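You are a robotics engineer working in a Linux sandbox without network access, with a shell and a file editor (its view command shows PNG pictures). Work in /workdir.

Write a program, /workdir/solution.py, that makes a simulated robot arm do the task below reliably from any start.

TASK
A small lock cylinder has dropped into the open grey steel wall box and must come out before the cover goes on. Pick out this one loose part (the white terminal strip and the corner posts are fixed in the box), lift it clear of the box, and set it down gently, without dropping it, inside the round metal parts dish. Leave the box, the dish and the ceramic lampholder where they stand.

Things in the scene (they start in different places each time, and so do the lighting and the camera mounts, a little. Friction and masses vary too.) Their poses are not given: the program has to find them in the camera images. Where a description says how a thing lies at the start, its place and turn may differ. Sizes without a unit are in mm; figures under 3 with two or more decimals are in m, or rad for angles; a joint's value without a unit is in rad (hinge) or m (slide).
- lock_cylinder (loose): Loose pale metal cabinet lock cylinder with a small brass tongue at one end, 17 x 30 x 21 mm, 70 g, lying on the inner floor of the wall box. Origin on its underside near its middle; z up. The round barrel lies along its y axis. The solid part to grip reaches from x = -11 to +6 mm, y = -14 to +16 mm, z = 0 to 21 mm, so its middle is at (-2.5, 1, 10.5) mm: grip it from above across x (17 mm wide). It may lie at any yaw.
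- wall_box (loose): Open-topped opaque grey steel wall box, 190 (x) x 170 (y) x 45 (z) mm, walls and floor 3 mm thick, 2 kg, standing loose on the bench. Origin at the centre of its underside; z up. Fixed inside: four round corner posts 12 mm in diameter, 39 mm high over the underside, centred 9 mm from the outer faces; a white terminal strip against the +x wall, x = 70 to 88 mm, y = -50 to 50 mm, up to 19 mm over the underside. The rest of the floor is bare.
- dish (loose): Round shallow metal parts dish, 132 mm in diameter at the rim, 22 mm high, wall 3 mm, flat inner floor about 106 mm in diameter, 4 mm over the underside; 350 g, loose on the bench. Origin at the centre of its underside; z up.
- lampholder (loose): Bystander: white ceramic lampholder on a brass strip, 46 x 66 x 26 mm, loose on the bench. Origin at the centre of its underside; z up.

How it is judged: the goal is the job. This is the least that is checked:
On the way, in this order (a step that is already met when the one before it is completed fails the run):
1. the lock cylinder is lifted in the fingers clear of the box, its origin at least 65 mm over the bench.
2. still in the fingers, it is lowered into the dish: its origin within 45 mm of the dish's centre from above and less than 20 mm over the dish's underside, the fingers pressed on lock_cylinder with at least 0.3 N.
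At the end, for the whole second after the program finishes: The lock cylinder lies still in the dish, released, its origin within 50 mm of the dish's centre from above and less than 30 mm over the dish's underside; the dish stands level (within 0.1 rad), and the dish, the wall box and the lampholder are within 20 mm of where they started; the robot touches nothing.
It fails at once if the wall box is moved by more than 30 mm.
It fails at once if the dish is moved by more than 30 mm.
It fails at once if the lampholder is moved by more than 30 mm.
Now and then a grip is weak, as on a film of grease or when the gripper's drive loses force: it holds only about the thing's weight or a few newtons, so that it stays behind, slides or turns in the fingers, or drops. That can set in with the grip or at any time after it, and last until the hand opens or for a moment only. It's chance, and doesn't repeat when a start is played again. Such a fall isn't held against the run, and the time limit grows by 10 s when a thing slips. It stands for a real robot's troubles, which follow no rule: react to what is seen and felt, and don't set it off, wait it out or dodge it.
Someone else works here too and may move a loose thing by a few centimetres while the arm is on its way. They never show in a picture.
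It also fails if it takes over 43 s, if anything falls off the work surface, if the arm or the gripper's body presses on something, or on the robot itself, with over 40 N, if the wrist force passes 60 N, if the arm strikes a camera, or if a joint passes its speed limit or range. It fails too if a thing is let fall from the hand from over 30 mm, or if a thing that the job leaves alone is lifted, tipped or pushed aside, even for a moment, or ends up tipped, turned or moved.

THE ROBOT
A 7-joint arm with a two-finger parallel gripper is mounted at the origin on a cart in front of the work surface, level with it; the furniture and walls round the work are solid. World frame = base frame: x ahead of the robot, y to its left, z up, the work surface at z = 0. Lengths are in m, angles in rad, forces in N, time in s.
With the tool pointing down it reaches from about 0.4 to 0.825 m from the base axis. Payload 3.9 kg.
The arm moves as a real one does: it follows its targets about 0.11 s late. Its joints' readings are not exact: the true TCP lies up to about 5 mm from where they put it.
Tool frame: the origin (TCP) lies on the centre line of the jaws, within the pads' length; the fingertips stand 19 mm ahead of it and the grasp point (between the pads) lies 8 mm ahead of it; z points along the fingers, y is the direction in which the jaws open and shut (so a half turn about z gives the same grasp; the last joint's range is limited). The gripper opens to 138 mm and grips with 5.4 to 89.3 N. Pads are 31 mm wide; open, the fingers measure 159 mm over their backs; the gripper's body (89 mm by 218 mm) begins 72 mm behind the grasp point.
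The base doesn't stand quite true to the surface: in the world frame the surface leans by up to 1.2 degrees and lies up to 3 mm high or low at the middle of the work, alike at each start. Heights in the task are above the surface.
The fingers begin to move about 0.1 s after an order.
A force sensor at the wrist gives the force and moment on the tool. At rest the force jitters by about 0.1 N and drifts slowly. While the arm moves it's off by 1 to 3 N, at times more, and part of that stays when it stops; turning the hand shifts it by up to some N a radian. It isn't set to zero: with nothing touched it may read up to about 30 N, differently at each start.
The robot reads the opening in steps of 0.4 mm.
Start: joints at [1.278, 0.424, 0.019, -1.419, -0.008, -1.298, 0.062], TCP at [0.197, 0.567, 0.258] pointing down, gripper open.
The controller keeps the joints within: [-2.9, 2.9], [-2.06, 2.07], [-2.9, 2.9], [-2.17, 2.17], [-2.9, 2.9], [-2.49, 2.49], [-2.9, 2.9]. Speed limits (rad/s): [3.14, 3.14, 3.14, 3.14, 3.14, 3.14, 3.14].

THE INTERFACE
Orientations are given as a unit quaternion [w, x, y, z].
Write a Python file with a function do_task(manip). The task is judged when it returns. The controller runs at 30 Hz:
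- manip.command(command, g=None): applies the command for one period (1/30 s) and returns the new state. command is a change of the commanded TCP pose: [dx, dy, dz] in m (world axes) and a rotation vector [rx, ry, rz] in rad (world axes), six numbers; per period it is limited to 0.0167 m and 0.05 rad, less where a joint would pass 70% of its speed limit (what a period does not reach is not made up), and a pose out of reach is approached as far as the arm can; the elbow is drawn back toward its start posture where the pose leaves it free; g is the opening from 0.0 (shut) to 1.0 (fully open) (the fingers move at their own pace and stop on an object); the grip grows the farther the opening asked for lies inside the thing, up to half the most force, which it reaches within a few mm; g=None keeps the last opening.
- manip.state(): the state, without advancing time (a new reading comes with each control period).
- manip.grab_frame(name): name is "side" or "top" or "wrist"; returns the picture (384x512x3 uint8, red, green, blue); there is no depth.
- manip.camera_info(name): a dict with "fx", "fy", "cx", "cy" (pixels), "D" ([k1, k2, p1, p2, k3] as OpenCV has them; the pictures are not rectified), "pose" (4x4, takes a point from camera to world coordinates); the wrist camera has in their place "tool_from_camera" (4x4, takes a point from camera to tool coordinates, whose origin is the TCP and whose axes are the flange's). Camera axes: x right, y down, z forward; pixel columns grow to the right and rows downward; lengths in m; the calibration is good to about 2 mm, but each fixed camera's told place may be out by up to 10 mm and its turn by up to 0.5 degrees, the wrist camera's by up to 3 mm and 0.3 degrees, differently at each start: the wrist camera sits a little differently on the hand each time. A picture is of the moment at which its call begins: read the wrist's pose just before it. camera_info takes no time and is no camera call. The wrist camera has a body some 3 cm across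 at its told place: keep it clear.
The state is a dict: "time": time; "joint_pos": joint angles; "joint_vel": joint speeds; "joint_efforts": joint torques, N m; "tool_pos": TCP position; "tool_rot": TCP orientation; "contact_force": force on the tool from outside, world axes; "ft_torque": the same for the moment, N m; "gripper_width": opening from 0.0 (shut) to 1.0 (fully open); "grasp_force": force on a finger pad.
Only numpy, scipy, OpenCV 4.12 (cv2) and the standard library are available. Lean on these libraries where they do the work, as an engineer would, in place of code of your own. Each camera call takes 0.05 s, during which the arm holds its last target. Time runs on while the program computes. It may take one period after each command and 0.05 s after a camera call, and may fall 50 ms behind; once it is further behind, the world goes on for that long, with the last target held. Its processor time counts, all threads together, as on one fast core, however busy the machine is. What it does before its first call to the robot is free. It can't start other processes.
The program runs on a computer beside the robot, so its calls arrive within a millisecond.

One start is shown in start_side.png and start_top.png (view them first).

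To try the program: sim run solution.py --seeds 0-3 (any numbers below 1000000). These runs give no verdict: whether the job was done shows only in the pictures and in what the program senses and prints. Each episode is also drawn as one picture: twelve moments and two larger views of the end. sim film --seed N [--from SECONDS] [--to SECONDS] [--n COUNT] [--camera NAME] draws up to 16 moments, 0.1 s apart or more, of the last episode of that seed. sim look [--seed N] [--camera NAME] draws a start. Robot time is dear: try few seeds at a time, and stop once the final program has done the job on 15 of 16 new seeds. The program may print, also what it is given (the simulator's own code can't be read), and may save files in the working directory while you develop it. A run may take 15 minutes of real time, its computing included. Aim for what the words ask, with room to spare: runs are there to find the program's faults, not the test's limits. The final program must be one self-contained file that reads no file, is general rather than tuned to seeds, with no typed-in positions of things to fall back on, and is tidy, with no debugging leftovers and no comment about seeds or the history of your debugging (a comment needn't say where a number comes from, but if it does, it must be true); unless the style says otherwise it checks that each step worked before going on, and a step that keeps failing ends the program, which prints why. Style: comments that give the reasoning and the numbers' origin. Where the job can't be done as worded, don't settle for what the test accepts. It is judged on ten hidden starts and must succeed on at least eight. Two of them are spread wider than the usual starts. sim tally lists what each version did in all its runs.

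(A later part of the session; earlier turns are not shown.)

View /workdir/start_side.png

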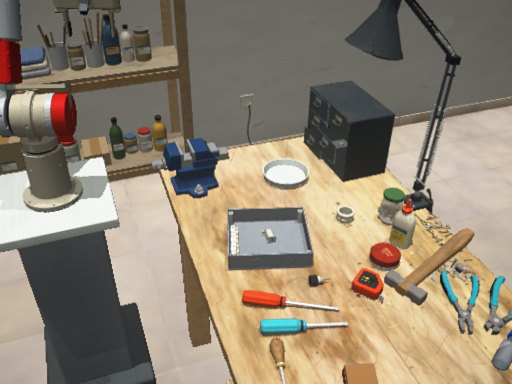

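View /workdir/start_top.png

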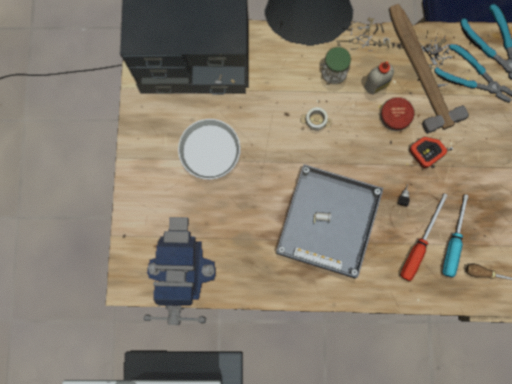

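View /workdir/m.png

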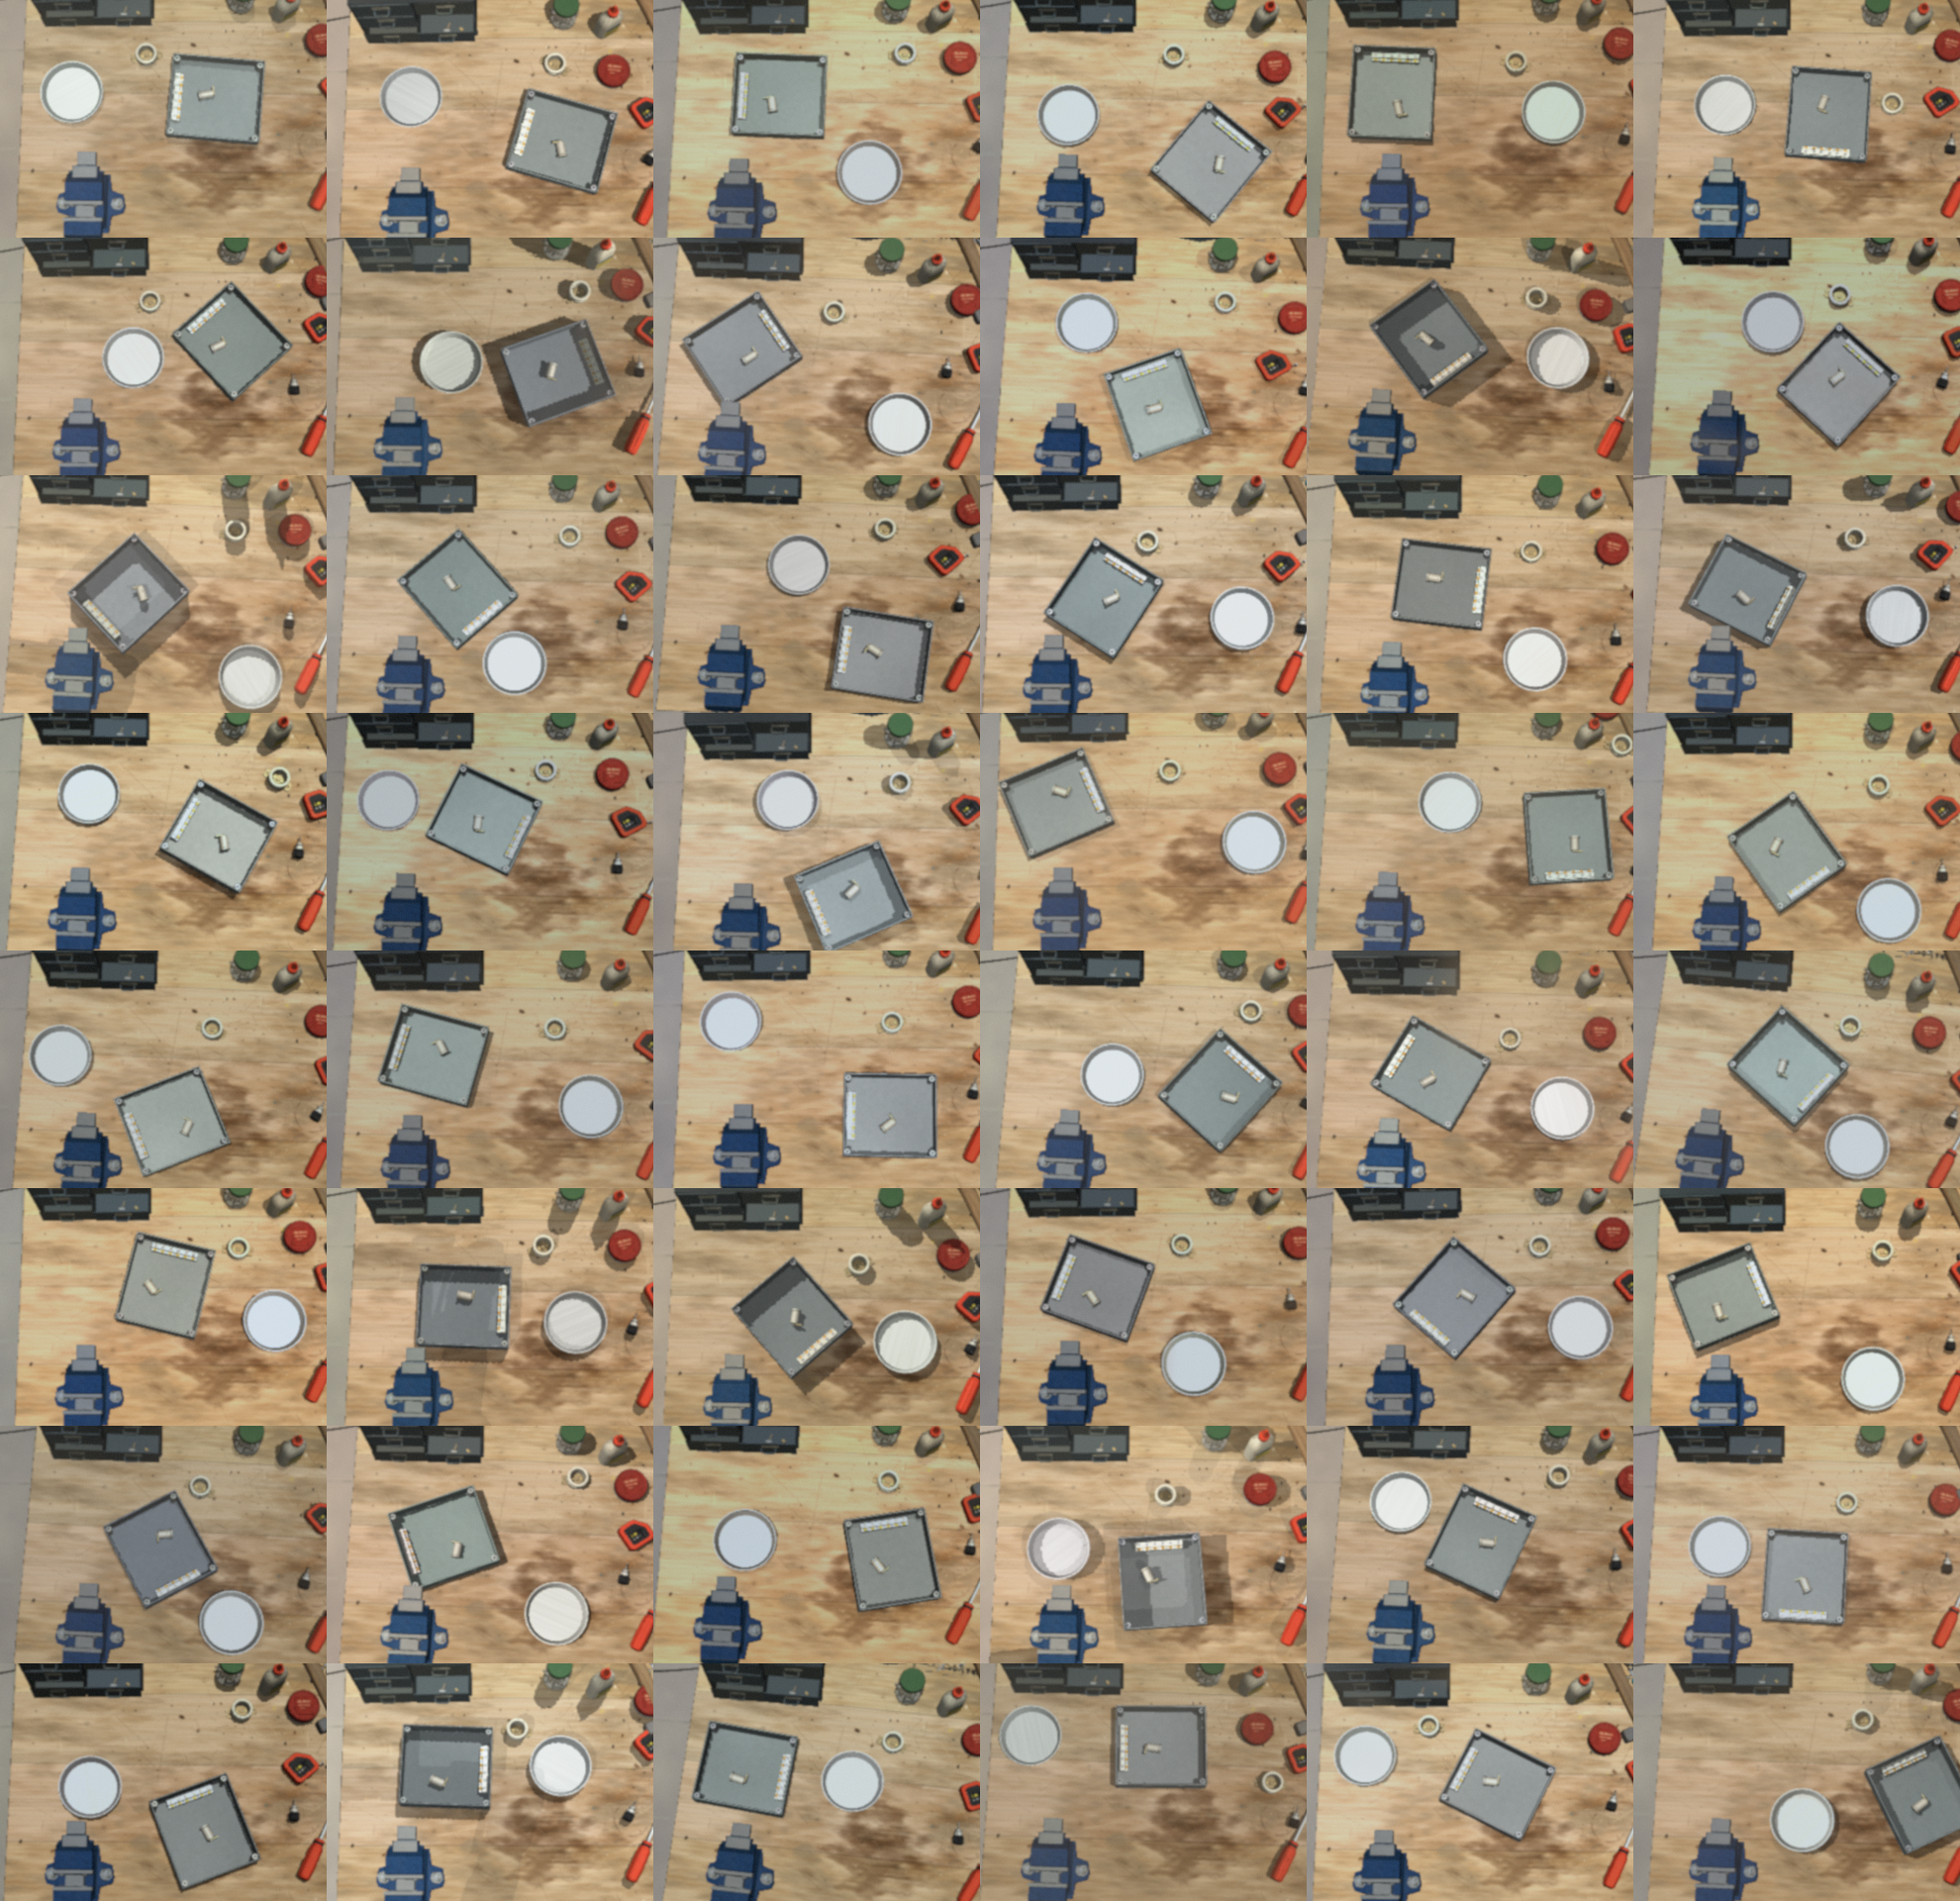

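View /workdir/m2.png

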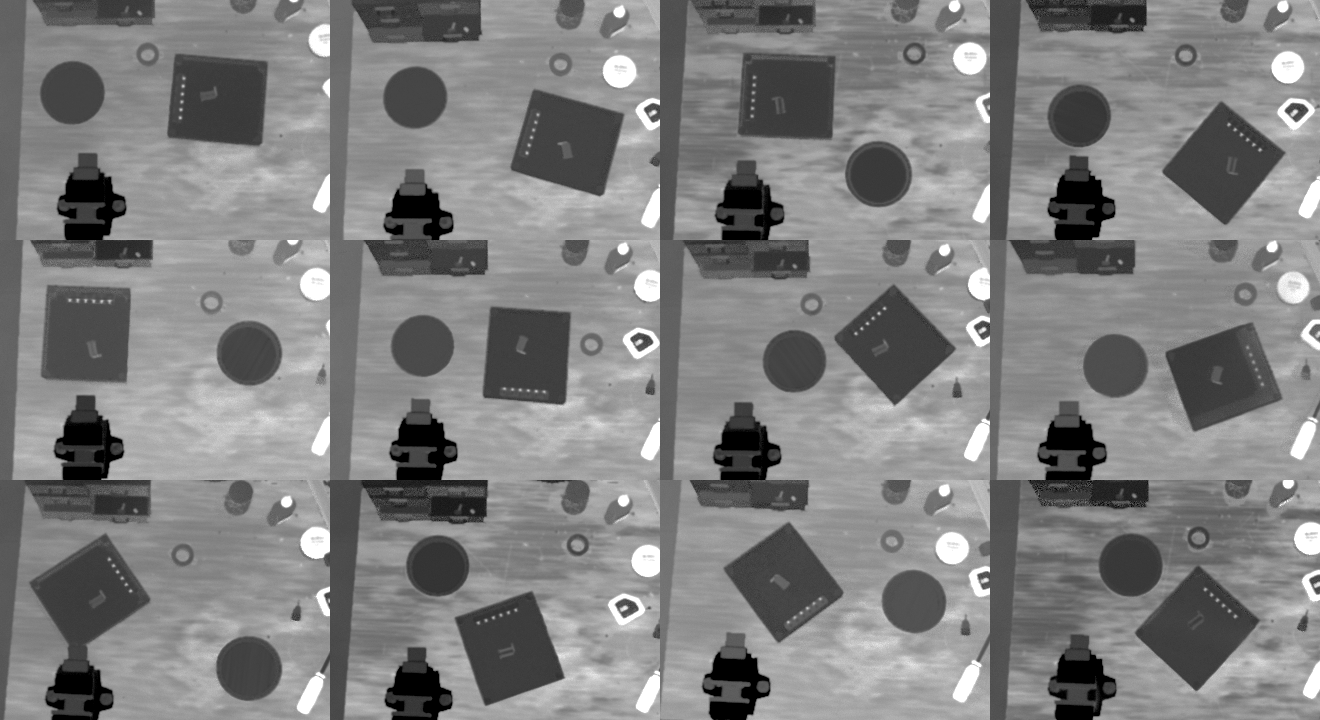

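```bash
cd /workdir; cat > solution.py <<'E'
"""Pick the lock cylinder out of the wall box and set it down in the parts dish.

The top camera finds things roughly, the wrist camera finds them exactly just before
the hand goes down, and heights are found by touch. Units: m, rad, N, s.
"""
from collections import namedtuple
from itertools import product

import cv2
import numpy as np
from scipy.optimize import least_squares
from scipy.spatial.transform import Rotation

# Sizes from the task description.
BOX_HALF = np.array([0.095, 0.085])
BOX_HEIGHT, BOX_WALL = 0.045, 0.003
POST_XY, POST_RADIUS = BOX_HALF - 0.009, 0.006
STRIP_X, STRIP_HALF = 0.079, np.array([0.009, 0.050])
DISH_RADIUS, DISH_FLOOR_RADIUS, DISH_HEIGHT, DISH_FLOOR = 0.066, 0.053, 0.022, 0.004
PART_LENGTH, PART_WIDTH, PART_HEIGHT = 0.030, 0.017, 0.021
FULL_OPENING, PAD_WIDTH, FINGER_THICKNESS = 0.138, 0.031, 0.0105
TIP_AHEAD, BODY_BEHIND = 0.019, 0.064       # along the tool axis, from the TCP
BODY_HALF = np.array([0.0445, 0.109])
RATE = 30

# Heights of the TCP.
LOOK_Z = 0.15       # the whole box fits into the wrist picture
HOVER_Z = 0.08      # fingertips 16 mm over the box's rim
CARRY_Z = 0.115     # the part's underside some 90 mm up, where 65 mm are asked for
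# Bench offset (3 mm), its lean (1.2 deg over 0.2 m) and the TCP's error (5 mm) added up.
HEIGHT_DOUBT = 0.012

Grasp = namedtuple("Grasp", "xy yaw opening width")


class StepFailed(Exception):
    """A step did not work; the message says why."""


def wrap(angle, period=2 * np.pi):
    return (angle + period / 2) % period - period / 2


def turn(xy, yaw):
    c, s = np.cos(yaw), np.sin(yaw)
    return np.asarray(xy) @ np.array([[c, s], [-s, c]])


def azimuth(xy):
    return np.arctan2(xy[1], xy[0])


def grid(xs, ys):
    return np.stack(np.meshgrid(xs, ys), axis=-1)


def at_height(xy, z):
    xy = np.asarray(xy, float)
    return np.concatenate([xy, np.full(xy.shape[:-1] + (1,), z)], axis=-1)


def ring(radius, z):
    a = np.linspace(0, 2 * np.pi, 36, endpoint=False)
    return at_height(radius * np.c_[np.cos(a), np.sin(a)], z)


def cuboid(xs, ys, zs):
    return np.array(list(product(xs, ys, zs)))


def placed(model, pose):
    """Model points in the world, for a pose (x, y) or (x, y, yaw) on the bench."""
    yaw = pose[2] if len(pose) > 2 else 0.0
    return np.c_[turn(model[:, :2], yaw) + pose[:2], model[:, 2]]


def rect_distance(xy, half):
    """Signed distance to a centred rectangle, negative inside."""
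    d = np.abs(xy) - half
    return np.linalg.norm(np.maximum(d, 0), axis=-1) + np.minimum(d.max(axis=-1), 0)


BOX_MODEL = cuboid(*np.outer(BOX_HALF, [-1, 1]), [0, BOX_HEIGHT])
DISH_MODEL = np.vstack([ring(DISH_RADIUS, DISH_HEIGHT), ring(DISH_FLOOR_RADIUS + 0.003, 0)])


# ------------------------------------------------------------------ seeing

class View:
    """One picture with its camera's pose.

    Its main cue is 'warmth', log(red / blue), which shadows hardly change: the steel
    box and dish are cool, the part is warmer, and the wooden bench warmer still.
    """

    def __init__(self, manip, name):
        info, state = manip.camera_info(name), manip.state()
        rgb = manip.grab_frame(name)
        self.K = np.array([[info["fx"], 0, info["cx"]], [0, info["fy"], info["cy"]], [0, 0, 1]])
        self.D = np.asarray(info["D"], float)
        logs = np.log(cv2.GaussianBlur(rgb.astype(np.float32), (0, 0), 0.7) + 4)
        self.warmth = logs[..., 0] - logs[..., 2]
        self.light = logs.mean(axis=2)
        self.valid = np.ones_like(self.warmth)
        if name == "wrist":
            tool = np.eye(4)
            tool[:3, :3] = tool_rotation(state).as_matrix()
            tool[:3, 3] = state["tool_pos"]
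            self.pose = tool @ info["tool_from_camera"]
            self.hide_hand(tool, state["gripper_width"] * FULL_OPENING)
        else:
            self.pose = np.asarray(info["pose"])

    def hide_hand(self, tool, opening):
        """Mark the hand's own pixels, with a margin for the camera mount's 3 mm."""
        parts = [cuboid([-0.02, BODY_HALF[0] + 0.003], [-0.11, 0.11], [-BODY_BEHIND])]
        for side in (-1, 1):
            tip = cuboid([-0.019, 0.019], side * (opening / 2 + np.array([-0.003, 0.014])), [TIP_AHEAD])
            root = cuboid([-0.022, 0.022], side * (opening / 2 + np.array([-0.003, 0.028])), [-BODY_BEHIND])
            parts.append(np.vstack([tip, root]))
        for points in parts:
            hull = self.outline(points @ tool[:3, :3].T + tool[:3, 3])
            cv2.fillConvexPoly(self.valid, np.int32(hull), 0)

    def project(self, points):
        cam = (points - self.pose[:3, 3]) @ self.pose[:3, :3]
        xy = cam[..., :2] / cam[..., 2:]
        # The lenses have only radial distortion; it is capped far outside the picture.
        r2 = np.minimum((xy ** 2).sum(axis=-1, keepdims=True), 1.5)
        xy = xy * (1 + r2 * (self.D[0] + r2 * (self.D[1] + r2 * self.D[4])))
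        return (xy * self.K.diagonal()[:2] + self.K[:2, 2]).astype(np.float32)

    def outline(self, points):
        return cv2.convexHull(self.project(points))[:, 0]

    def plan(self, xy, z):
        """Warmth, light and validity resampled on a grid of world points at height z."""
        uv = self.project(at_height(xy, z))
        warmth, light, valid = (sample(image, uv) for image in (self.warmth, self.light, self.valid))
        return warmth, light, valid > 0.99


def sample(image, uv):
    return cv2.remap(image, uv.astype(np.float32), None, cv2.INTER_LINEAR)


def tool_rotation(state):
    return Rotation.from_quat(state["tool_rot"], scalar_first=True)


def square_grid(centre, half, step):
    n = round(half / step)
    steps = np.arange(-n, n + 1) * step
    return grid(centre[0] + steps, centre[1] + steps)


def fit_outline(view, model, pose):
    """Fit the silhouette of a convex steel thing to the steps from cool to warm near it.

    Returns the pose and the share of the whole outline that lies on such a step.
    """
    def sides(p):
        corners = view.outline(placed(model, p)).astype(float)
        along = np.roll(corners, -1, axis=0) - corners
        length = np.linalg.norm(along, axis=1)
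        return corners, along, length, np.c_[along[:, 1], -along[:, 0]] / length[:, None]

    def misses(p, points):
        corners, _, _, normal = sides(p)
        return (points @ normal.T - (corners * normal).sum(axis=1)).max(axis=1)

    count = 160
    for reach in (12, 4):       # pixels searched on either side of the outline
        corners, along, length, normal = sides(pose)
        ends = np.cumsum(length)
        s = (np.arange(count) + 0.5) * ends[-1] / count
        i = np.searchsorted(ends, s)
        base = corners[i] + along[i] * (1 - (ends[i] - s) / length[i])[:, None]
        rays = base[:, None] + np.arange(-reach, reach + 1)[None, :, None] * normal[i, None]
        warmth, valid = sample(view.warmth, rays), sample(view.valid, rays) > 0.99
        rise = (warmth[:, 2:] - warmth[:, :-2]) * valid.all(axis=1, keepdims=True)
        found = rise.max(axis=1) > 0.06
        if found.sum() < count / 8:
            return pose, 0.0
        points = rays[np.arange(count), rise.argmax(axis=1) + 1][found]
        start = np.array(pose, float)
        # The offset from 1 gives the difference quotients a step well over float32 noise.
        fit = least_squares(lambda d: misses(start + d - 1, points), np.ones(len(start)),
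                            loss="cauchy", diff_step=1e-4, max_nfev=15)
        pose = start + fit.x - 1
    return pose, np.sum(np.abs(fit.fun) < 2) / count


def find_steel(view, centre, reach, distance, size, yaws, z):
    """Rough (x, y, yaw) of the outline that is coolest inside compared with outside.

    distance gives the signed distance to the outline, size bounds its radius.
    """
    step, band = 0.004, 0.014
    local = square_grid((0, 0), size + band, step)
    xy = square_grid(centre, reach + size + band, step)
    warmth, _, valid = view.plan(xy, z)
    if not valid.any():
        raise StepFailed("the place to be searched is out of the picture")
    # Clipping keeps strongly coloured tools from outweighing steel on wood.
    wood = np.percentile(warmth[valid], 65)
    warmth = (np.clip(warmth - wood, -0.3, 0) + 0.15) * valid
    best = (-np.inf, None)
    for yaw in yaws:
        d = distance(turn(local, -yaw))
        inner, outer = (-band < d) & (d < 0), (0 < d) & (d < band)
        template = np.float32(outer / outer.sum() - inner / inner.sum())
        _, score, _, (col, row) = cv2.minMaxLoc(cv2.matchTemplate(np.float32(warmth), template, cv2.TM_CCORR))
        if score > best[0]:
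            best = score, np.r_[xy[row + len(local) // 2, col + len(local) // 2], yaw]
    return best[1]


def find_box(view, centre, reach, yaws):
    """The box's (x, y, yaw), or None if too little of its outline is seen."""
    rough = find_steel(view, centre, reach, lambda p: rect_distance(p, BOX_HALF + 0.003),
                       np.linalg.norm(BOX_HALF), yaws, BOX_HEIGHT / 2)
    pose, seen = fit_outline(view, BOX_MODEL, rough)
    return pose if seen > 0.35 else None


def find_dish(view, centre, reach):
    """The dish's (x, y), or None if too little of its outline is seen."""
    rough = find_steel(view, centre, reach, lambda p: np.linalg.norm(p, axis=-1) - DISH_RADIUS,
                       DISH_RADIUS, [0.0], DISH_HEIGHT)
    pose, seen = fit_outline(view, DISH_MODEL, rough[:2])
    return pose if seen > 0.35 else None


def face_strip(view, box):
    """The box's pose, turned by half a turn if need be so that +x is at the white strip."""
    strip = grid(STRIP_X + np.linspace(-0.006, 0.006, 5), np.linspace(-0.045, 0.045, 30))
    ends = [view.plan(turn(strip, box[2] + flip) + box[:2], 0.019) for flip in (0, np.pi)]
    # Its row of brass screws makes the warmth vary, in light and in shadow.
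    marks = [light.mean() + 10 * warmth.std() for warmth, light, _ in ends]
    return box + [0, 0, np.pi * np.argmax(marks)]


def find_part(view, xy, allowed, z, warmer=True):
    """Best match of the barrel on the grid xy: ((x, y, direction of its axis), score).

    The barrel differs in warmth from what it lies on, except along its highlight, which
    is bright instead; the score mixes the normalised correlations of both cues.
    """
    step = xy[0, 1, 0] - xy[0, 0, 0]
    warmth, light, valid = view.plan(xy, z)
    ground = valid & allowed
    if not ground.any():
        return None, 0.0
    warmth = (warmth - np.median(warmth[ground])) * (1 if warmer else -1)
    # Clipping keeps the brass tongue and black shadows from outweighing the barrel.
    warmth = np.clip(warmth, -0.1, 0.25) * valid
    light = np.clip(light - np.median(light[ground]), -0.8, 0.8) * valid
    local = square_grid((0, 0), 0.025, step)

    def correlate(cue, template, window, noise):
        mean = cv2.filter2D(cue, -1, window)
        variance = np.maximum(cv2.filter2D(cue * cue, -1, window) - mean ** 2, 0)
        return cv2.filter2D(cue, -1, template) / np.sqrt(variance + noise ** 2)

    def match(yaw, region):
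        d = rect_distance(turn(local, -yaw), np.array([PART_LENGTH + 0.002, PART_WIDTH + 0.001]) / 2)
        window = np.clip((0.006 - d) / step + 0.5, 0, 1)
        window /= window.sum()
        shape = np.clip(0.5 - d / step, 0, 1)
        shape -= (shape * window).sum()
        template = np.float32(shape * window / np.sqrt((shape ** 2 * window).sum()))
        window = np.float32(window)
        score = (0.7 * correlate(np.float32(warmth[region]), template, window, 0.03)
                 + 0.3 * correlate(np.float32(light[region]), template, window, 0.1))
        score[~ground[region]] = -1
        peak = np.unravel_index(score.argmax(), score.shape)
        return score[peak], yaw, peak

    _, yaw, peak = max(match(a, np.s_[:, :]) for a in np.radians(range(0, 180, 15)))
    near = tuple(slice(max(p - len(local) * 2 // 3, 0), p + len(local) * 2 // 3) for p in peak)
    score, yaw, peak = max(match(yaw + a, near) for a in np.radians(range(-12, 13, 2)))
    return np.r_[xy[near][peak], yaw], score


class Scene:
    """Where the box, the dish and the other things on the bench are believed to be."""

    def __init__(self, top):
        self.top = top
        # Search the bench round the spot that the top camera is aimed at.
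        origin, axis = top.pose[:3, 3], top.pose[:3, 2]
        middle = (origin - axis * origin[2] / axis[2])[:2]
        box = find_box(top, middle, 0.30, np.radians(range(0, 180, 4)))
        if box is None:
            raise StepFailed("the wall box is not to be seen in the top picture")
        self.box = face_strip(top, box)
        cv2.fillConvexPoly(top.valid, np.int32(top.outline(placed(BOX_MODEL, box))), 0)
        self.dish = find_dish(top, middle, 0.30)
        top.valid[:] = 1
        if self.dish is None:
            raise StepFailed("the dish is not to be seen in the top picture")
        self.map_others(middle)

    def map_others(self, middle):
        """Masks in the top picture: all other things, and the big dark (tall) ones."""
        warmth, light, valid = self.top.plan(square_grid(middle, 0.25, 0.004), 0)
        known = np.zeros(self.top.warmth.shape, np.uint8)
        for model, pose in ((BOX_MODEL, self.box), (DISH_MODEL, self.dish)):
            cv2.fillConvexPoly(known, np.int32(self.top.outline(placed(model, pose))), 1)
        known = cv2.dilate(known, np.ones((7, 7), np.uint8))
        self.others = np.uint8((self.top.warmth < np.median(warmth[valid]) - 0.22) & (known == 0))
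        dark = self.others & (self.top.light < np.median(light[valid]) - 0.6)
        # A pixel is about 2 mm: keep what is over 20 mm thick, and add its pale fittings.
        tall = cv2.morphologyEx(dark, cv2.MORPH_OPEN, np.ones((11, 11), np.uint8))
        for _ in range(20):
            tall = cv2.dilate(tall, np.ones((3, 3), np.uint8)) & self.others
        self.tall = tall

    def covered(self, mask, points):
        """Share of the points that the top camera sees against the mask."""
        return sample(mask, self.top.project(points)[None]).mean()

    def in_box_frame(self, xy):
        return turn(xy - self.box[:2], -self.box[2])

    def in_box(self, xy):
        return rect_distance(self.in_box_frame(xy), BOX_HALF) < 0

    def in_dish(self, xy):
        return np.linalg.norm(xy - self.dish, axis=-1) < DISH_RADIUS

    def floor(self, xy):
        return BOX_WALL if self.in_box(xy) else DISH_FLOOR if self.in_dish(xy) else 0.0

    def clearance(self, xy):
        """Distance from the box's walls, posts and strip and from the dish's wall."""
        p = self.in_box_frame(xy)
        dish_wall = (DISH_RADIUS - DISH_FLOOR_RADIUS) / 2
        return np.minimum.reduce([
            np.abs(rect_distance(p, BOX_HALF - BOX_WALL / 2)) - BOX_WALL / 2,
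            np.linalg.norm(np.abs(p) - POST_XY, axis=-1) - POST_RADIUS,
            rect_distance(p - [STRIP_X, 0], STRIP_HALF),
            np.abs(np.linalg.norm(xy - self.dish, axis=-1) - DISH_RADIUS + dish_wall) - dish_wall])

    def update_box(self, view):
        box = find_box(view, self.box[:2], 0.07, self.box[2] + np.radians(range(-20, 21, 4)))
        if box is not None:
            self.box = box
        return box is not None

    def update_dish(self, view):
        dish = find_dish(view, self.dish, 0.07)
        if dish is not None:
            self.dish = dish
        return dish is not None

    def look_for_part(self, view, centre, reach, step=0.001):
        """The part's pose within reach of centre, in the box, the dish or on the bench; or None."""
        xy = square_grid(centre, reach + 0.025, step)
        free = (np.linalg.norm(xy - centre, axis=-1) < reach) & (self.clearance(xy) > 0.004)
        steel = self.in_box(xy) | self.in_dish(xy)
        z = BOX_WALL + PART_HEIGHT / 2
        pose, score = find_part(view, xy, free & steel, z)
        print("   part", pose, score)
        return pose if score > 0.45 else None

    def hand_crowding(self, xy, yaw):
        """How much of the lowered hand's body and camera would be among tall things."""
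        body = square_grid((0, 0), 1, 0.1).reshape(-1, 2) * (BODY_HALF + [0.004, 0.008])
        camera = square_grid((0.076, -0.021), 0.02, 0.01).reshape(-1, 2)
        points = np.vstack([at_height(body, TIP_AHEAD + BODY_BEHIND + 0.005), at_height(camera, 0.17)])
        return self.covered(self.tall, placed(points, np.r_[xy, yaw]))

    def plan_grasp(self, part, hand_yaw, blocked=()):
        """The best grasp from above: across the barrel, centred and well open if there is room.

        Near a wall or a tall thing it gives up, in this order, spare opening, centring,
        squareness (the closing jaws turn the part), and last takes the part by its ends.
        """
        options = []
        for ends, skew, flip in product((0, 1), np.radians([0, -15, 15]), (0, np.pi)):
            yaw = part[2] + ends * np.pi / 2 + skew + flip
            twist = wrap(yaw - azimuth(part))
            if abs(twist) > 2.5:        # the last joint ends at 2.9 from the radial direction
                continue
            yaw = azimuth(part) + twist
            width, length = (PART_LENGTH + 0.003, PART_HEIGHT) if ends else (PART_HEIGHT, PART_LENGTH)
            span = width * np.cos(skew) + length * abs(np.sin(skew))
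            base = (6 * ends + 8 * abs(skew) + 0.2 * abs(twist) + 0.3 * abs(yaw - hand_yaw)
                    + 300 * self.hand_crowding(part[:2], yaw)
                    + 10 * sum(abs(wrap(yaw - b, np.pi)) < 0.4 for b in blocked))
            for gap, shift in product((0.014, 0.009, 0.005), (0, -0.005, 0.005, -0.01, 0.01)):
                opening = span + 2 * gap
                xy = part[:2] + turn([shift, 0], yaw)
                half = [PAD_WIDTH / 2, opening / 2 + FINGER_THICKNESS]
                hand = turn(square_grid((0, 0), 1, 0.125).reshape(-1, 2) * half, yaw) + xy
                tight = max(0.007 - self.clearance(hand).min(), 0)
                cost = (base + 200 * (0.014 - gap) + 200 * abs(shift) + (500 * tight) ** 2
                        + 20 * self.covered(self.others, at_height(hand, 0.02)))
                options.append((cost, Grasp(xy, yaw, opening, width)))
        return min(options, key=lambda option: option[0])[1]


# ------------------------------------------------------------------ moving

class PartLost(StepFailed):
    """The part has left the fingers."""


class Arm:
    """Smooth, watched moves with the tool pointing down."""

    def __init__(self, manip):
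        self.manip = manip
        self.state = manip.state()
        self.opening = FULL_OPENING
        self.holding = False
        self.target = self.pos
        self.rotation = tool_rotation(self.state)

    @property
    def pos(self):
        return np.array(self.state["tool_pos"])

    @property
    def yaw(self):
        """The hand's commanded yaw, counted from the radial direction as the last joint does."""
        radial = azimuth(self.target)
        return radial + wrap(azimuth(self.rotation.apply([1, 0, 0])) - radial)

    @property
    def width(self):
        return self.state["gripper_width"] * FULL_OPENING

    @property
    def force(self):
        return np.array(self.state["contact_force"])

    def step(self, target=None, rotation=None):
        target = self.target if target is None else target
        rotation = self.rotation if rotation is None else rotation
        command = np.r_[target - self.target, (rotation * self.rotation.inv()).as_rotvec()]
        self.state = self.manip.command(command, self.opening / FULL_OPENING)
        self.target, self.rotation = target, rotation
        if self.holding and self.width < PART_WIDTH - 0.006:
            self.holding = False
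            raise PartLost("the part slipped out of the fingers")

    def wait(self, seconds):
        for _ in range(round(seconds * RATE)):
            self.step()

    def settle(self):
        """Let the arm catch up (three times its lag), then count moves from where it is."""
        self.wait(0.33)
        self.target, self.rotation = self.pos, tool_rotation(self.state)

    def move(self, xy, z, yaw=None, speed=0.25, settle=True):
        """Swing round the base to a pose, so that the path never cuts in toward the cart."""
        def polar(p):
            return np.array([np.hypot(p[0], p[1]), azimuth(p), p[2]])

        start, end = polar(self.target), polar([*xy, z])
        start_yaw = self.yaw
        swing = 0.0 if yaw is None else end[1] + wrap(yaw - end[1]) - start_yaw
        lean = (Rotation.from_euler("xz", [np.pi, start_yaw]).inv() * self.rotation).as_rotvec()
        length = np.linalg.norm((end - start) * [1, max(start[0], end[0]), 1])
        # A cosine ramp peaks at pi/2 times its mean speed; turns may peak at 1.5 rad/s.
        seconds = max(length / speed, abs(swing) / 0.85, 2 * np.sqrt(length), 0.15)
        rest = self.force
        for phase in np.linspace(0, np.pi, int(seconds * RATE) + 2)[1:]:
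            u = (1 - np.cos(phase)) / 2
            r, a, height = start + u * (end - start)
            self.step(np.array([r * np.cos(a), r * np.sin(a), height]),
                      Rotation.from_euler("xz", [np.pi, start_yaw + u * swing])
                      * Rotation.from_rotvec((1 - u) * lean))
            if np.linalg.norm(self.force - rest) > 20:
                self.step(self.pos)
                raise StepFailed("the hand ran into something")
        if settle:
            self.settle()

    def rise(self, z, speed=0.2):
        self.move(self.target[:2], z, speed=speed, settle=False)

    def touch_down(self, expected_z):
        """Go down until something is felt, and return the TCP's height there."""
        forces, speed = [self.force[2]] * 12, 0.0
        while self.pos[2] > expected_z - HEIGHT_DOUBT - 0.004:
            # Creep where contact is due: the arm runs on for 0.11 s after a stop.
            to_go = self.target[2] - expected_z - HEIGHT_DOUBT
            speed = min(speed + 0.01, np.clip(4 * to_go, 0.015, 0.06))
            self.step(self.target - [0, 0, speed / RATE])
            forces.append(self.force[2])
            # The sensor's offset wanders in motion, so compare with the recent past.
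            if forces[-1] - np.median(forces[-12:-3]) > 4:
                z = self.pos[2]
                self.step(self.target + [0, 0, 0.11 * speed])
                return z
        raise StepFailed("no floor was felt under the hand")

    def set_opening(self, opening):
        """Order an opening and wait until the fingers have stopped."""
        self.opening = opening
        widths = []
        while len(widths) < 2 * RATE and (len(widths) < 8 or np.ptp(widths[-4:]) > 0.0005):
            self.step()
            widths.append(self.width)


# ------------------------------------------------------------------ the job

class Job:
    def __init__(self, manip):
        self.manip = manip
        self.arm = Arm(manip)
        top = View(manip, "top")
        self.scene = Scene(top)
        self.part = self.scene.look_for_part(top, self.scene.box[:2], 0.11, step=0.002)
        if self.part is None:
            self.part = np.r_[self.scene.box[:2], azimuth(self.scene.box)]
        self.blocked = []

    def log(self, message):
        print(f"{self.arm.state['time']:5.1f} s: {message}")

    def look(self, reach):
        view = View(self.manip, "wrist")
        if np.linalg.norm(self.part[:2] - self.scene.box[:2]) < 0.18:
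            self.scene.update_box(view)
        if np.linalg.norm(self.part[:2] - self.scene.dish) < 0.14:
            self.scene.update_dish(view)
        part = self.scene.look_for_part(view, self.part[:2], reach)
        if part is None:
            raise StepFailed("the part is not to be seen")
        self.part = part

    def pick(self):
        arm, scene = self.arm, self.scene
        arm.opening = FULL_OPENING
        arm.move(self.part[:2], LOOK_Z, scene.plan_grasp(self.part, azimuth(self.part)).yaw, speed=0.3)
        self.look(0.11)
        for _ in range(3):
            aimed_at = self.part
            grasp = scene.plan_grasp(aimed_at, arm.yaw, self.blocked)
            arm.opening = 0.09
            arm.move(grasp.xy, HOVER_Z, grasp.yaw)
            self.look(0.06)
            if (np.linalg.norm(self.part[:2] - aimed_at[:2]) < 0.008
                    and abs(wrap(self.part[2] - aimed_at[2], np.pi)) < 0.2):
                break
        else:
            raise StepFailed("the part is never seen twice in the same place")
        grasp = scene.plan_grasp(self.part, arm.yaw, self.blocked)
        arm.opening = grasp.opening
        arm.move(grasp.xy, HOVER_Z, grasp.yaw)
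        expected = scene.floor(self.part[:2]) + TIP_AHEAD
        z = arm.touch_down(expected)
        self.log(f"touch {z - expected:.4f} {grasp}")
        if z > expected + HEIGHT_DOUBT:
            self.blocked.append(grasp.yaw)
            raise StepFailed("the hand met something on the way down")
        arm.move(arm.target[:2], arm.target[2] + 0.003, settle=False)
        arm.set_opening(0.0)
        self.log(f"gripped {arm.width * 1000:.1f} mm with {arm.state['grasp_force']:.1f} N")
        arm.holding = True
        arm.rise(CARRY_Z)

    def place(self):
        arm, scene = self.arm, self.scene
        yaw = 0.0
        arm.move(scene.dish, CARRY_Z, yaw, speed=0.2)
        print(scene.dish, scene.update_dish(View(self.manip, "wrist")), scene.dish)
        arm.move(scene.dish, HOVER_Z - 0.01, yaw)
        print(scene.dish, scene.update_dish(View(self.manip, "wrist")), scene.dish)
        expected = DISH_FLOOR + TIP_AHEAD + 0.003
        z = arm.touch_down(expected)
        self.log(f"touch {z - expected:.4f}")
        arm.wait(0.2)
        arm.holding = False
        arm.set_opening(arm.width + 0.02)
        arm.rise(HOVER_Z)
        arm.opening = FULL_OPENING
        arm.move(arm.target[:2], LOOK_Z)
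        self.part = np.r_[scene.dish, yaw]
        self.look(0.06)
        self.log(f"done {self.part[:2] - scene.dish}")


def do_task(manip):
    job = Job(manip)
    job.pick()
    job.place()
E
cat > off_top.py <<'E'
import pickle,numpy as np,cv2,time,solution as S
I=pickle.load(open('d/info.pkl','rb'))
class M:
    def __init__(s,im):s.im=im
    def camera_info(s,n):return I[n]
    def state(s):return {}
    def grab_frame(s,n):return s.im[...,::-1]
T=[]
for k in range(1,61):
    im=cv2.imread(f'pics/look_{k}.png');t=time.process_time()
    v=S.View(M(im),'top');sc=S.Scene(v);p=sc.look_for_part(v,sc.box[:2],.11,.002);t1=time.process_time()
    im=im.copy();im[sc.tall>0,2]=200
    P=lambda pts,c:cv2.polylines(im,[np.int32(np.round(v.outline(pts)))],True,c,1)
    P(S.placed(S.BOX_MODEL,sc.box),(0,255,0));P(S.placed(S.DISH_MODEL,sc.dish),(0,255,0));P(S.placed(S.cuboid([.07,.088],[-.05,.05],[.019]),sc.box),(255,0,0))
    if p is not None:
        g=sc.plan_grasp(p,S.azimuth(p));P(S.placed(S.cuboid([-.015,.015],[-.009,.009],[.013]),p),(0,0,255));P(S.placed(S.cuboid([-.044,.044],[-.109,.109],[.09]),np.r_[g.xy,g.yaw]),(255,255,0))
        print(k,round(t1-t,2),round(time.process_time()-t1,2),np.degrees(S.wrap(g.yaw-p[2],np.pi)).round(),round(g.opening,3),round(g.yaw-S.azimuth(p),2),sc.dish.round(2))
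    T.append(im[60:300,90:420].copy())
cv2.imwrite('m.png',np.vstack([np.hstack(T[k:k+6]) for k in range(0,60,6)][:5]));cv2.imwrite('m2.png',np.vstack([np.hstack(T[k:k+6]) for k in range(0,60,6)][5:]))
E
python3 off_top.py | paste - -
```

View /workdir/m2.png

```text
   part [ 0.50698349 -0.25013921  1.27409035] 0.6822984	1 0.18 0.03 -0.0 0.049 -1.41 [ 0.63 -0.07]
   part [ 0.46529842 -0.22743429  2.25147474] 0.667096	2 0.18 0.03 0.0 0.049 -0.44 [ 0.5  -0.47]
   part [ 0.48383033 -0.39927028  0.08726646] 0.6219784	3 0.17 0.03 0.0 0.049 0.78 [ 0.61 -0.08]
   part [ 0.52102067 -0.15623676  2.32128791] 0.51330096	4 0.17 0.03 0.0 0.049 -0.53 [ 0.43 -0.44]
   part [ 0.48591391 -0.29491218  2.87979327] 0.43972948	   part [ 0.59456049 -0.0901502   2.91469985] 0.5582483
6 0.17 0.03 0.0 0.049 -0.08 [ 0.41 -0.41]	   part [ 0.49057297 -0.33139877  0.2268928 ] 0.6114694
7 0.17 0.03 0.0 0.049 0.82 [ 0.6  -0.06]	   part [ 0.4856118  -0.17840979  1.83259571] 0.31819227
   part [ 0.51843675 -0.37278408  2.05948852] 0.6156745	9 0.18 0.03 -0.0 0.049 -0.46 [ 0.54 -0.11]
   part [ 0.5099388  -0.21083678  2.35619449] 0.67426413	10 0.17 0.03 0.0 0.049 -0.39 [ 0.42 -0.38]
   part [ 0.53556332 -0.12104957  0.89011792] 0.67197216	11 0.17 0.03 0.0 0.049 1.11 [ 0.44 -0.41]
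   part [ 0.55397686 -0.31377174  2.05948852] 0.518417	12 0.17 0.03 0.0 0.049 -0.57 [ 0.58 -0.1 ]
   part [ 0.58723128 -0.32810878  1.83259571] 0.64218855	13 0.17 0.03 -0.0 0.049 -0.8 [ 0.6  -0.05]
   part [ 0.47320759 -0.37844503  0.33161256] 0.6336111	14 0.17 0.03 0.0 0.049 1.01 [ 0.58 -0.07]
   part [ 0.56996111 -0.14216641  0.19198622] 0.58082396	15 0.17 0.03 0.0 0.049 0.44 [ 0.42 -0.34]
   part [ 0.43843022 -0.38844874  3.05432619] 0.5419202	16 0.17 0.03 0.0 0.049 0.64 [ 0.55 -0.08]
   part [ 0.55884873 -0.08819905  0.33161256] 0.58922553	17 0.17 0.03 -0.0 0.049 0.49 [ 0.54 -0.41]
   part [ 0.56684265 -0.28938279  2.84488668] 0.63512033	18 0.18 0.03 -0.0 0.049 0.18 [ 0.57 -0.09]
   part [ 0.55682782 -0.34960046  2.0943951 ] 0.657948	19 0.18 0.03 0.0 0.049 -0.49 [ 0.53 -0.17]
   part [ 0.50165737 -0.36086235  2.91469985] 0.6826032	20 0.17 0.03 -0.0 0.049 0.4 [ 0.52 -0.15]
   part [ 0.53855626 -0.09911077  2.23402144] 0.6534362	21 0.17 0.03 0.0 0.049 -0.73 [ 0.39 -0.4 ]
   part [ 0.42799815 -0.25727562  1.83259571] 0.5435095	22 0.18 0.03 -0.0 0.049 -0.77 [ 0.61 -0.12]
   part [ 0.57638637 -0.14294687  0.9250245 ] 0.7457331	23 0.18 0.03 0.0 0.049 1.17 [ 0.53 -0.42]
   part [ 0.49054833 -0.31888779  2.21656815] 0.355197	   part [ 0.53902711 -0.19037928  0.33161256] 0.699842
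25 0.18 0.03 0.0 0.049 0.67 [ 0.36 -0.41]	   part [ 0.55909983 -0.15588391  0.71558499] 0.63594764
26 0.17 0.03 0.0 0.049 0.99 [ 0.39 -0.28]	   part [ 0.41775289 -0.34907009  1.04719755] 0.582811
27 0.18 0.03 0.0 0.049 -1.4 [ 0.6 -0.2]	   part [ 0.52978367 -0.17116354  2.12930169] 0.6533693
28 0.18 0.03 -0.0 0.049 -0.7 [ 0.48 -0.44]	   part [ 0.57231085 -0.16411095  1.48352986] 0.6797888
29 0.17 0.03 -15.0 0.056 1.5 [ 0.4  -0.36]	   part [ 0.52914976 -0.12782072  0.89011792] 0.6520059
30 0.17 0.03 90.0 0.061 -0.44 [ 0.49 -0.44]	   part [ 0.51269674 -0.35880973  0.2268928 ] 0.44889307
   part [ 0.55153363 -0.21040524 -0.06981317] 0.50302994	32 0.18 0.02 0.0 0.049 0.29 [ 0.61 -0.02]
   part [ 0.41466659 -0.30673895  2.46091425] 0.6089234	33 0.17 0.02 -0.0 0.049 -0.04 [ 0.6  -0.18]
   part [ 0.62480111 -0.06486153  1.27409035] 0.62030417	34 0.17 0.03 75.0 0.065 -0.46 [ 0.51 -0.46]
   part [ 0.50587388 -0.45053012  0.06981317] 0.64330757	35 0.17 0.03 -0.0 0.049 0.8 [ 0.6  -0.19]
   part [ 0.50450547 -0.19031782  2.8099801 ] 0.59028864	36 0.17 0.02 0.0 0.049 0.03 [ 0.37 -0.42]
   part [ 0.41720958 -0.28067427  2.77507351] 0.5532434	37 0.17 0.02 0.0 0.049 0.23 [ 0.57 -0.02]
   part [ 0.58535823 -0.13413361  0.48869219] 0.6325838	38 0.17 0.03 0.0 0.049 -2.43 [ 0.45 -0.44]
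   part [ 0.41889022 -0.37854488  2.25147474] 0.6295358	39 0.17 0.03 0.0 0.049 -0.16 [ 0.64 -0.06]
   part [ 0.47436571 -0.41288094  1.37881011] 0.6813437	40 0.17 0.03 0.0 0.049 -1.05 [ 0.52 -0.17]
   part [ 0.51571229 -0.15012006  2.19911486] 0.6574964	41 0.18 0.03 0.0 0.049 -0.66 [ 0.45 -0.42]
   part [ 0.54096097 -0.20393784  2.91469985] 0.537912	42 0.17 0.03 0.0 0.049 0.13 [ 0.37 -0.35]
   part [ 0.57653226 -0.21220713  0.71558499] 0.61324	43 0.17 0.03 0.0 0.049 1.07 [ 0.5  -0.46]
   part [ 0.56052677 -0.18519703  1.37881011] 0.70901656	44 0.17 0.03 0.0 0.049 -1.44 [ 0.5  -0.41]
   part [ 0.51310804 -0.1905988   0.06981317] 0.61347204	45 0.18 0.03 -0.0 0.049 0.43 [ 0.46 -0.41]
   part [ 0.55845209 -0.12905142  0.61086524] 0.6687782	46 0.18 0.03 0.0 0.049 0.84 [ 0.42 -0.33]
   part [ 0.56169676 -0.22725353  1.15191731] 0.655019	47 0.17 0.03 0.0 0.049 1.54 [ 0.49 -0.46]
   part [ 0.52864372 -0.07390214  0.36651914] 0.62107223	48 0.17 0.03 0.0 0.049 0.51 [ 0.38 -0.39]
   part [ 0.55746664 -0.23785986  1.65806279] 0.7140205	49 0.16 0.03 0.0 0.049 -1.08 [ 0.37 -0.37]
   part [ 0.52893608 -0.16560653 -0.06981317] 0.68261	50 0.17 0.02 -0.0 0.049 0.23 [ 0.39 -0.37]
   part [ 0.48781468 -0.36334016  0.71558499] 0.5131249	51 0.17 0.03 0.0 0.049 1.36 [ 0.55 -0.09]
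   part [ 0.47049823 -0.24501887  0.55850536] 0.6535949	52 0.17 0.03 0.0 0.049 1.04 [ 0.53 -0.06]
   part [ 0.54051559 -0.27223866  1.50098316] 0.65362424	53 0.17 0.03 0.0 0.049 -1.17 [ 0.63 -0.09]
   part [ 0.45386502 -0.24885501  0.41887902] 0.60802436	54 0.17 0.03 -0.0 0.049 0.92 [ 0.53 -0.08]
   part [ 0.42886224 -0.32495223  0.55850536] 0.63968855	55 0.17 0.03 0.0 0.049 1.21 [ 0.53 -0.08]
   part [ 0.53954189 -0.12847095  1.20427718] 0.7047067	56 0.18 0.03 0.0 0.049 1.44 [ 0.57 -0.38]
   part [ 0.54718278 -0.07475107  1.34390352] 0.60903686	57 0.17 0.03 -15.0 0.056 1.22 [ 0.54 -0.31]
   part [ 0.60782052 -0.25418235  1.50098316] 0.6119033	58 0.18 0.03 -0.0 0.049 -1.24 [ 0.64 -0.  ]
   part [ 0.53741621 -0.28021638  1.50098316] 0.57937706	59 0.18 0.03 -0.0 0.049 -1.16 [ 0.59 -0.02]
   part [ 0.485703   -0.48923632  2.28638132] 0.7192338	60 0.17 0.03 0.0 0.049 -0.07 [ 0.46 -0.24]
```

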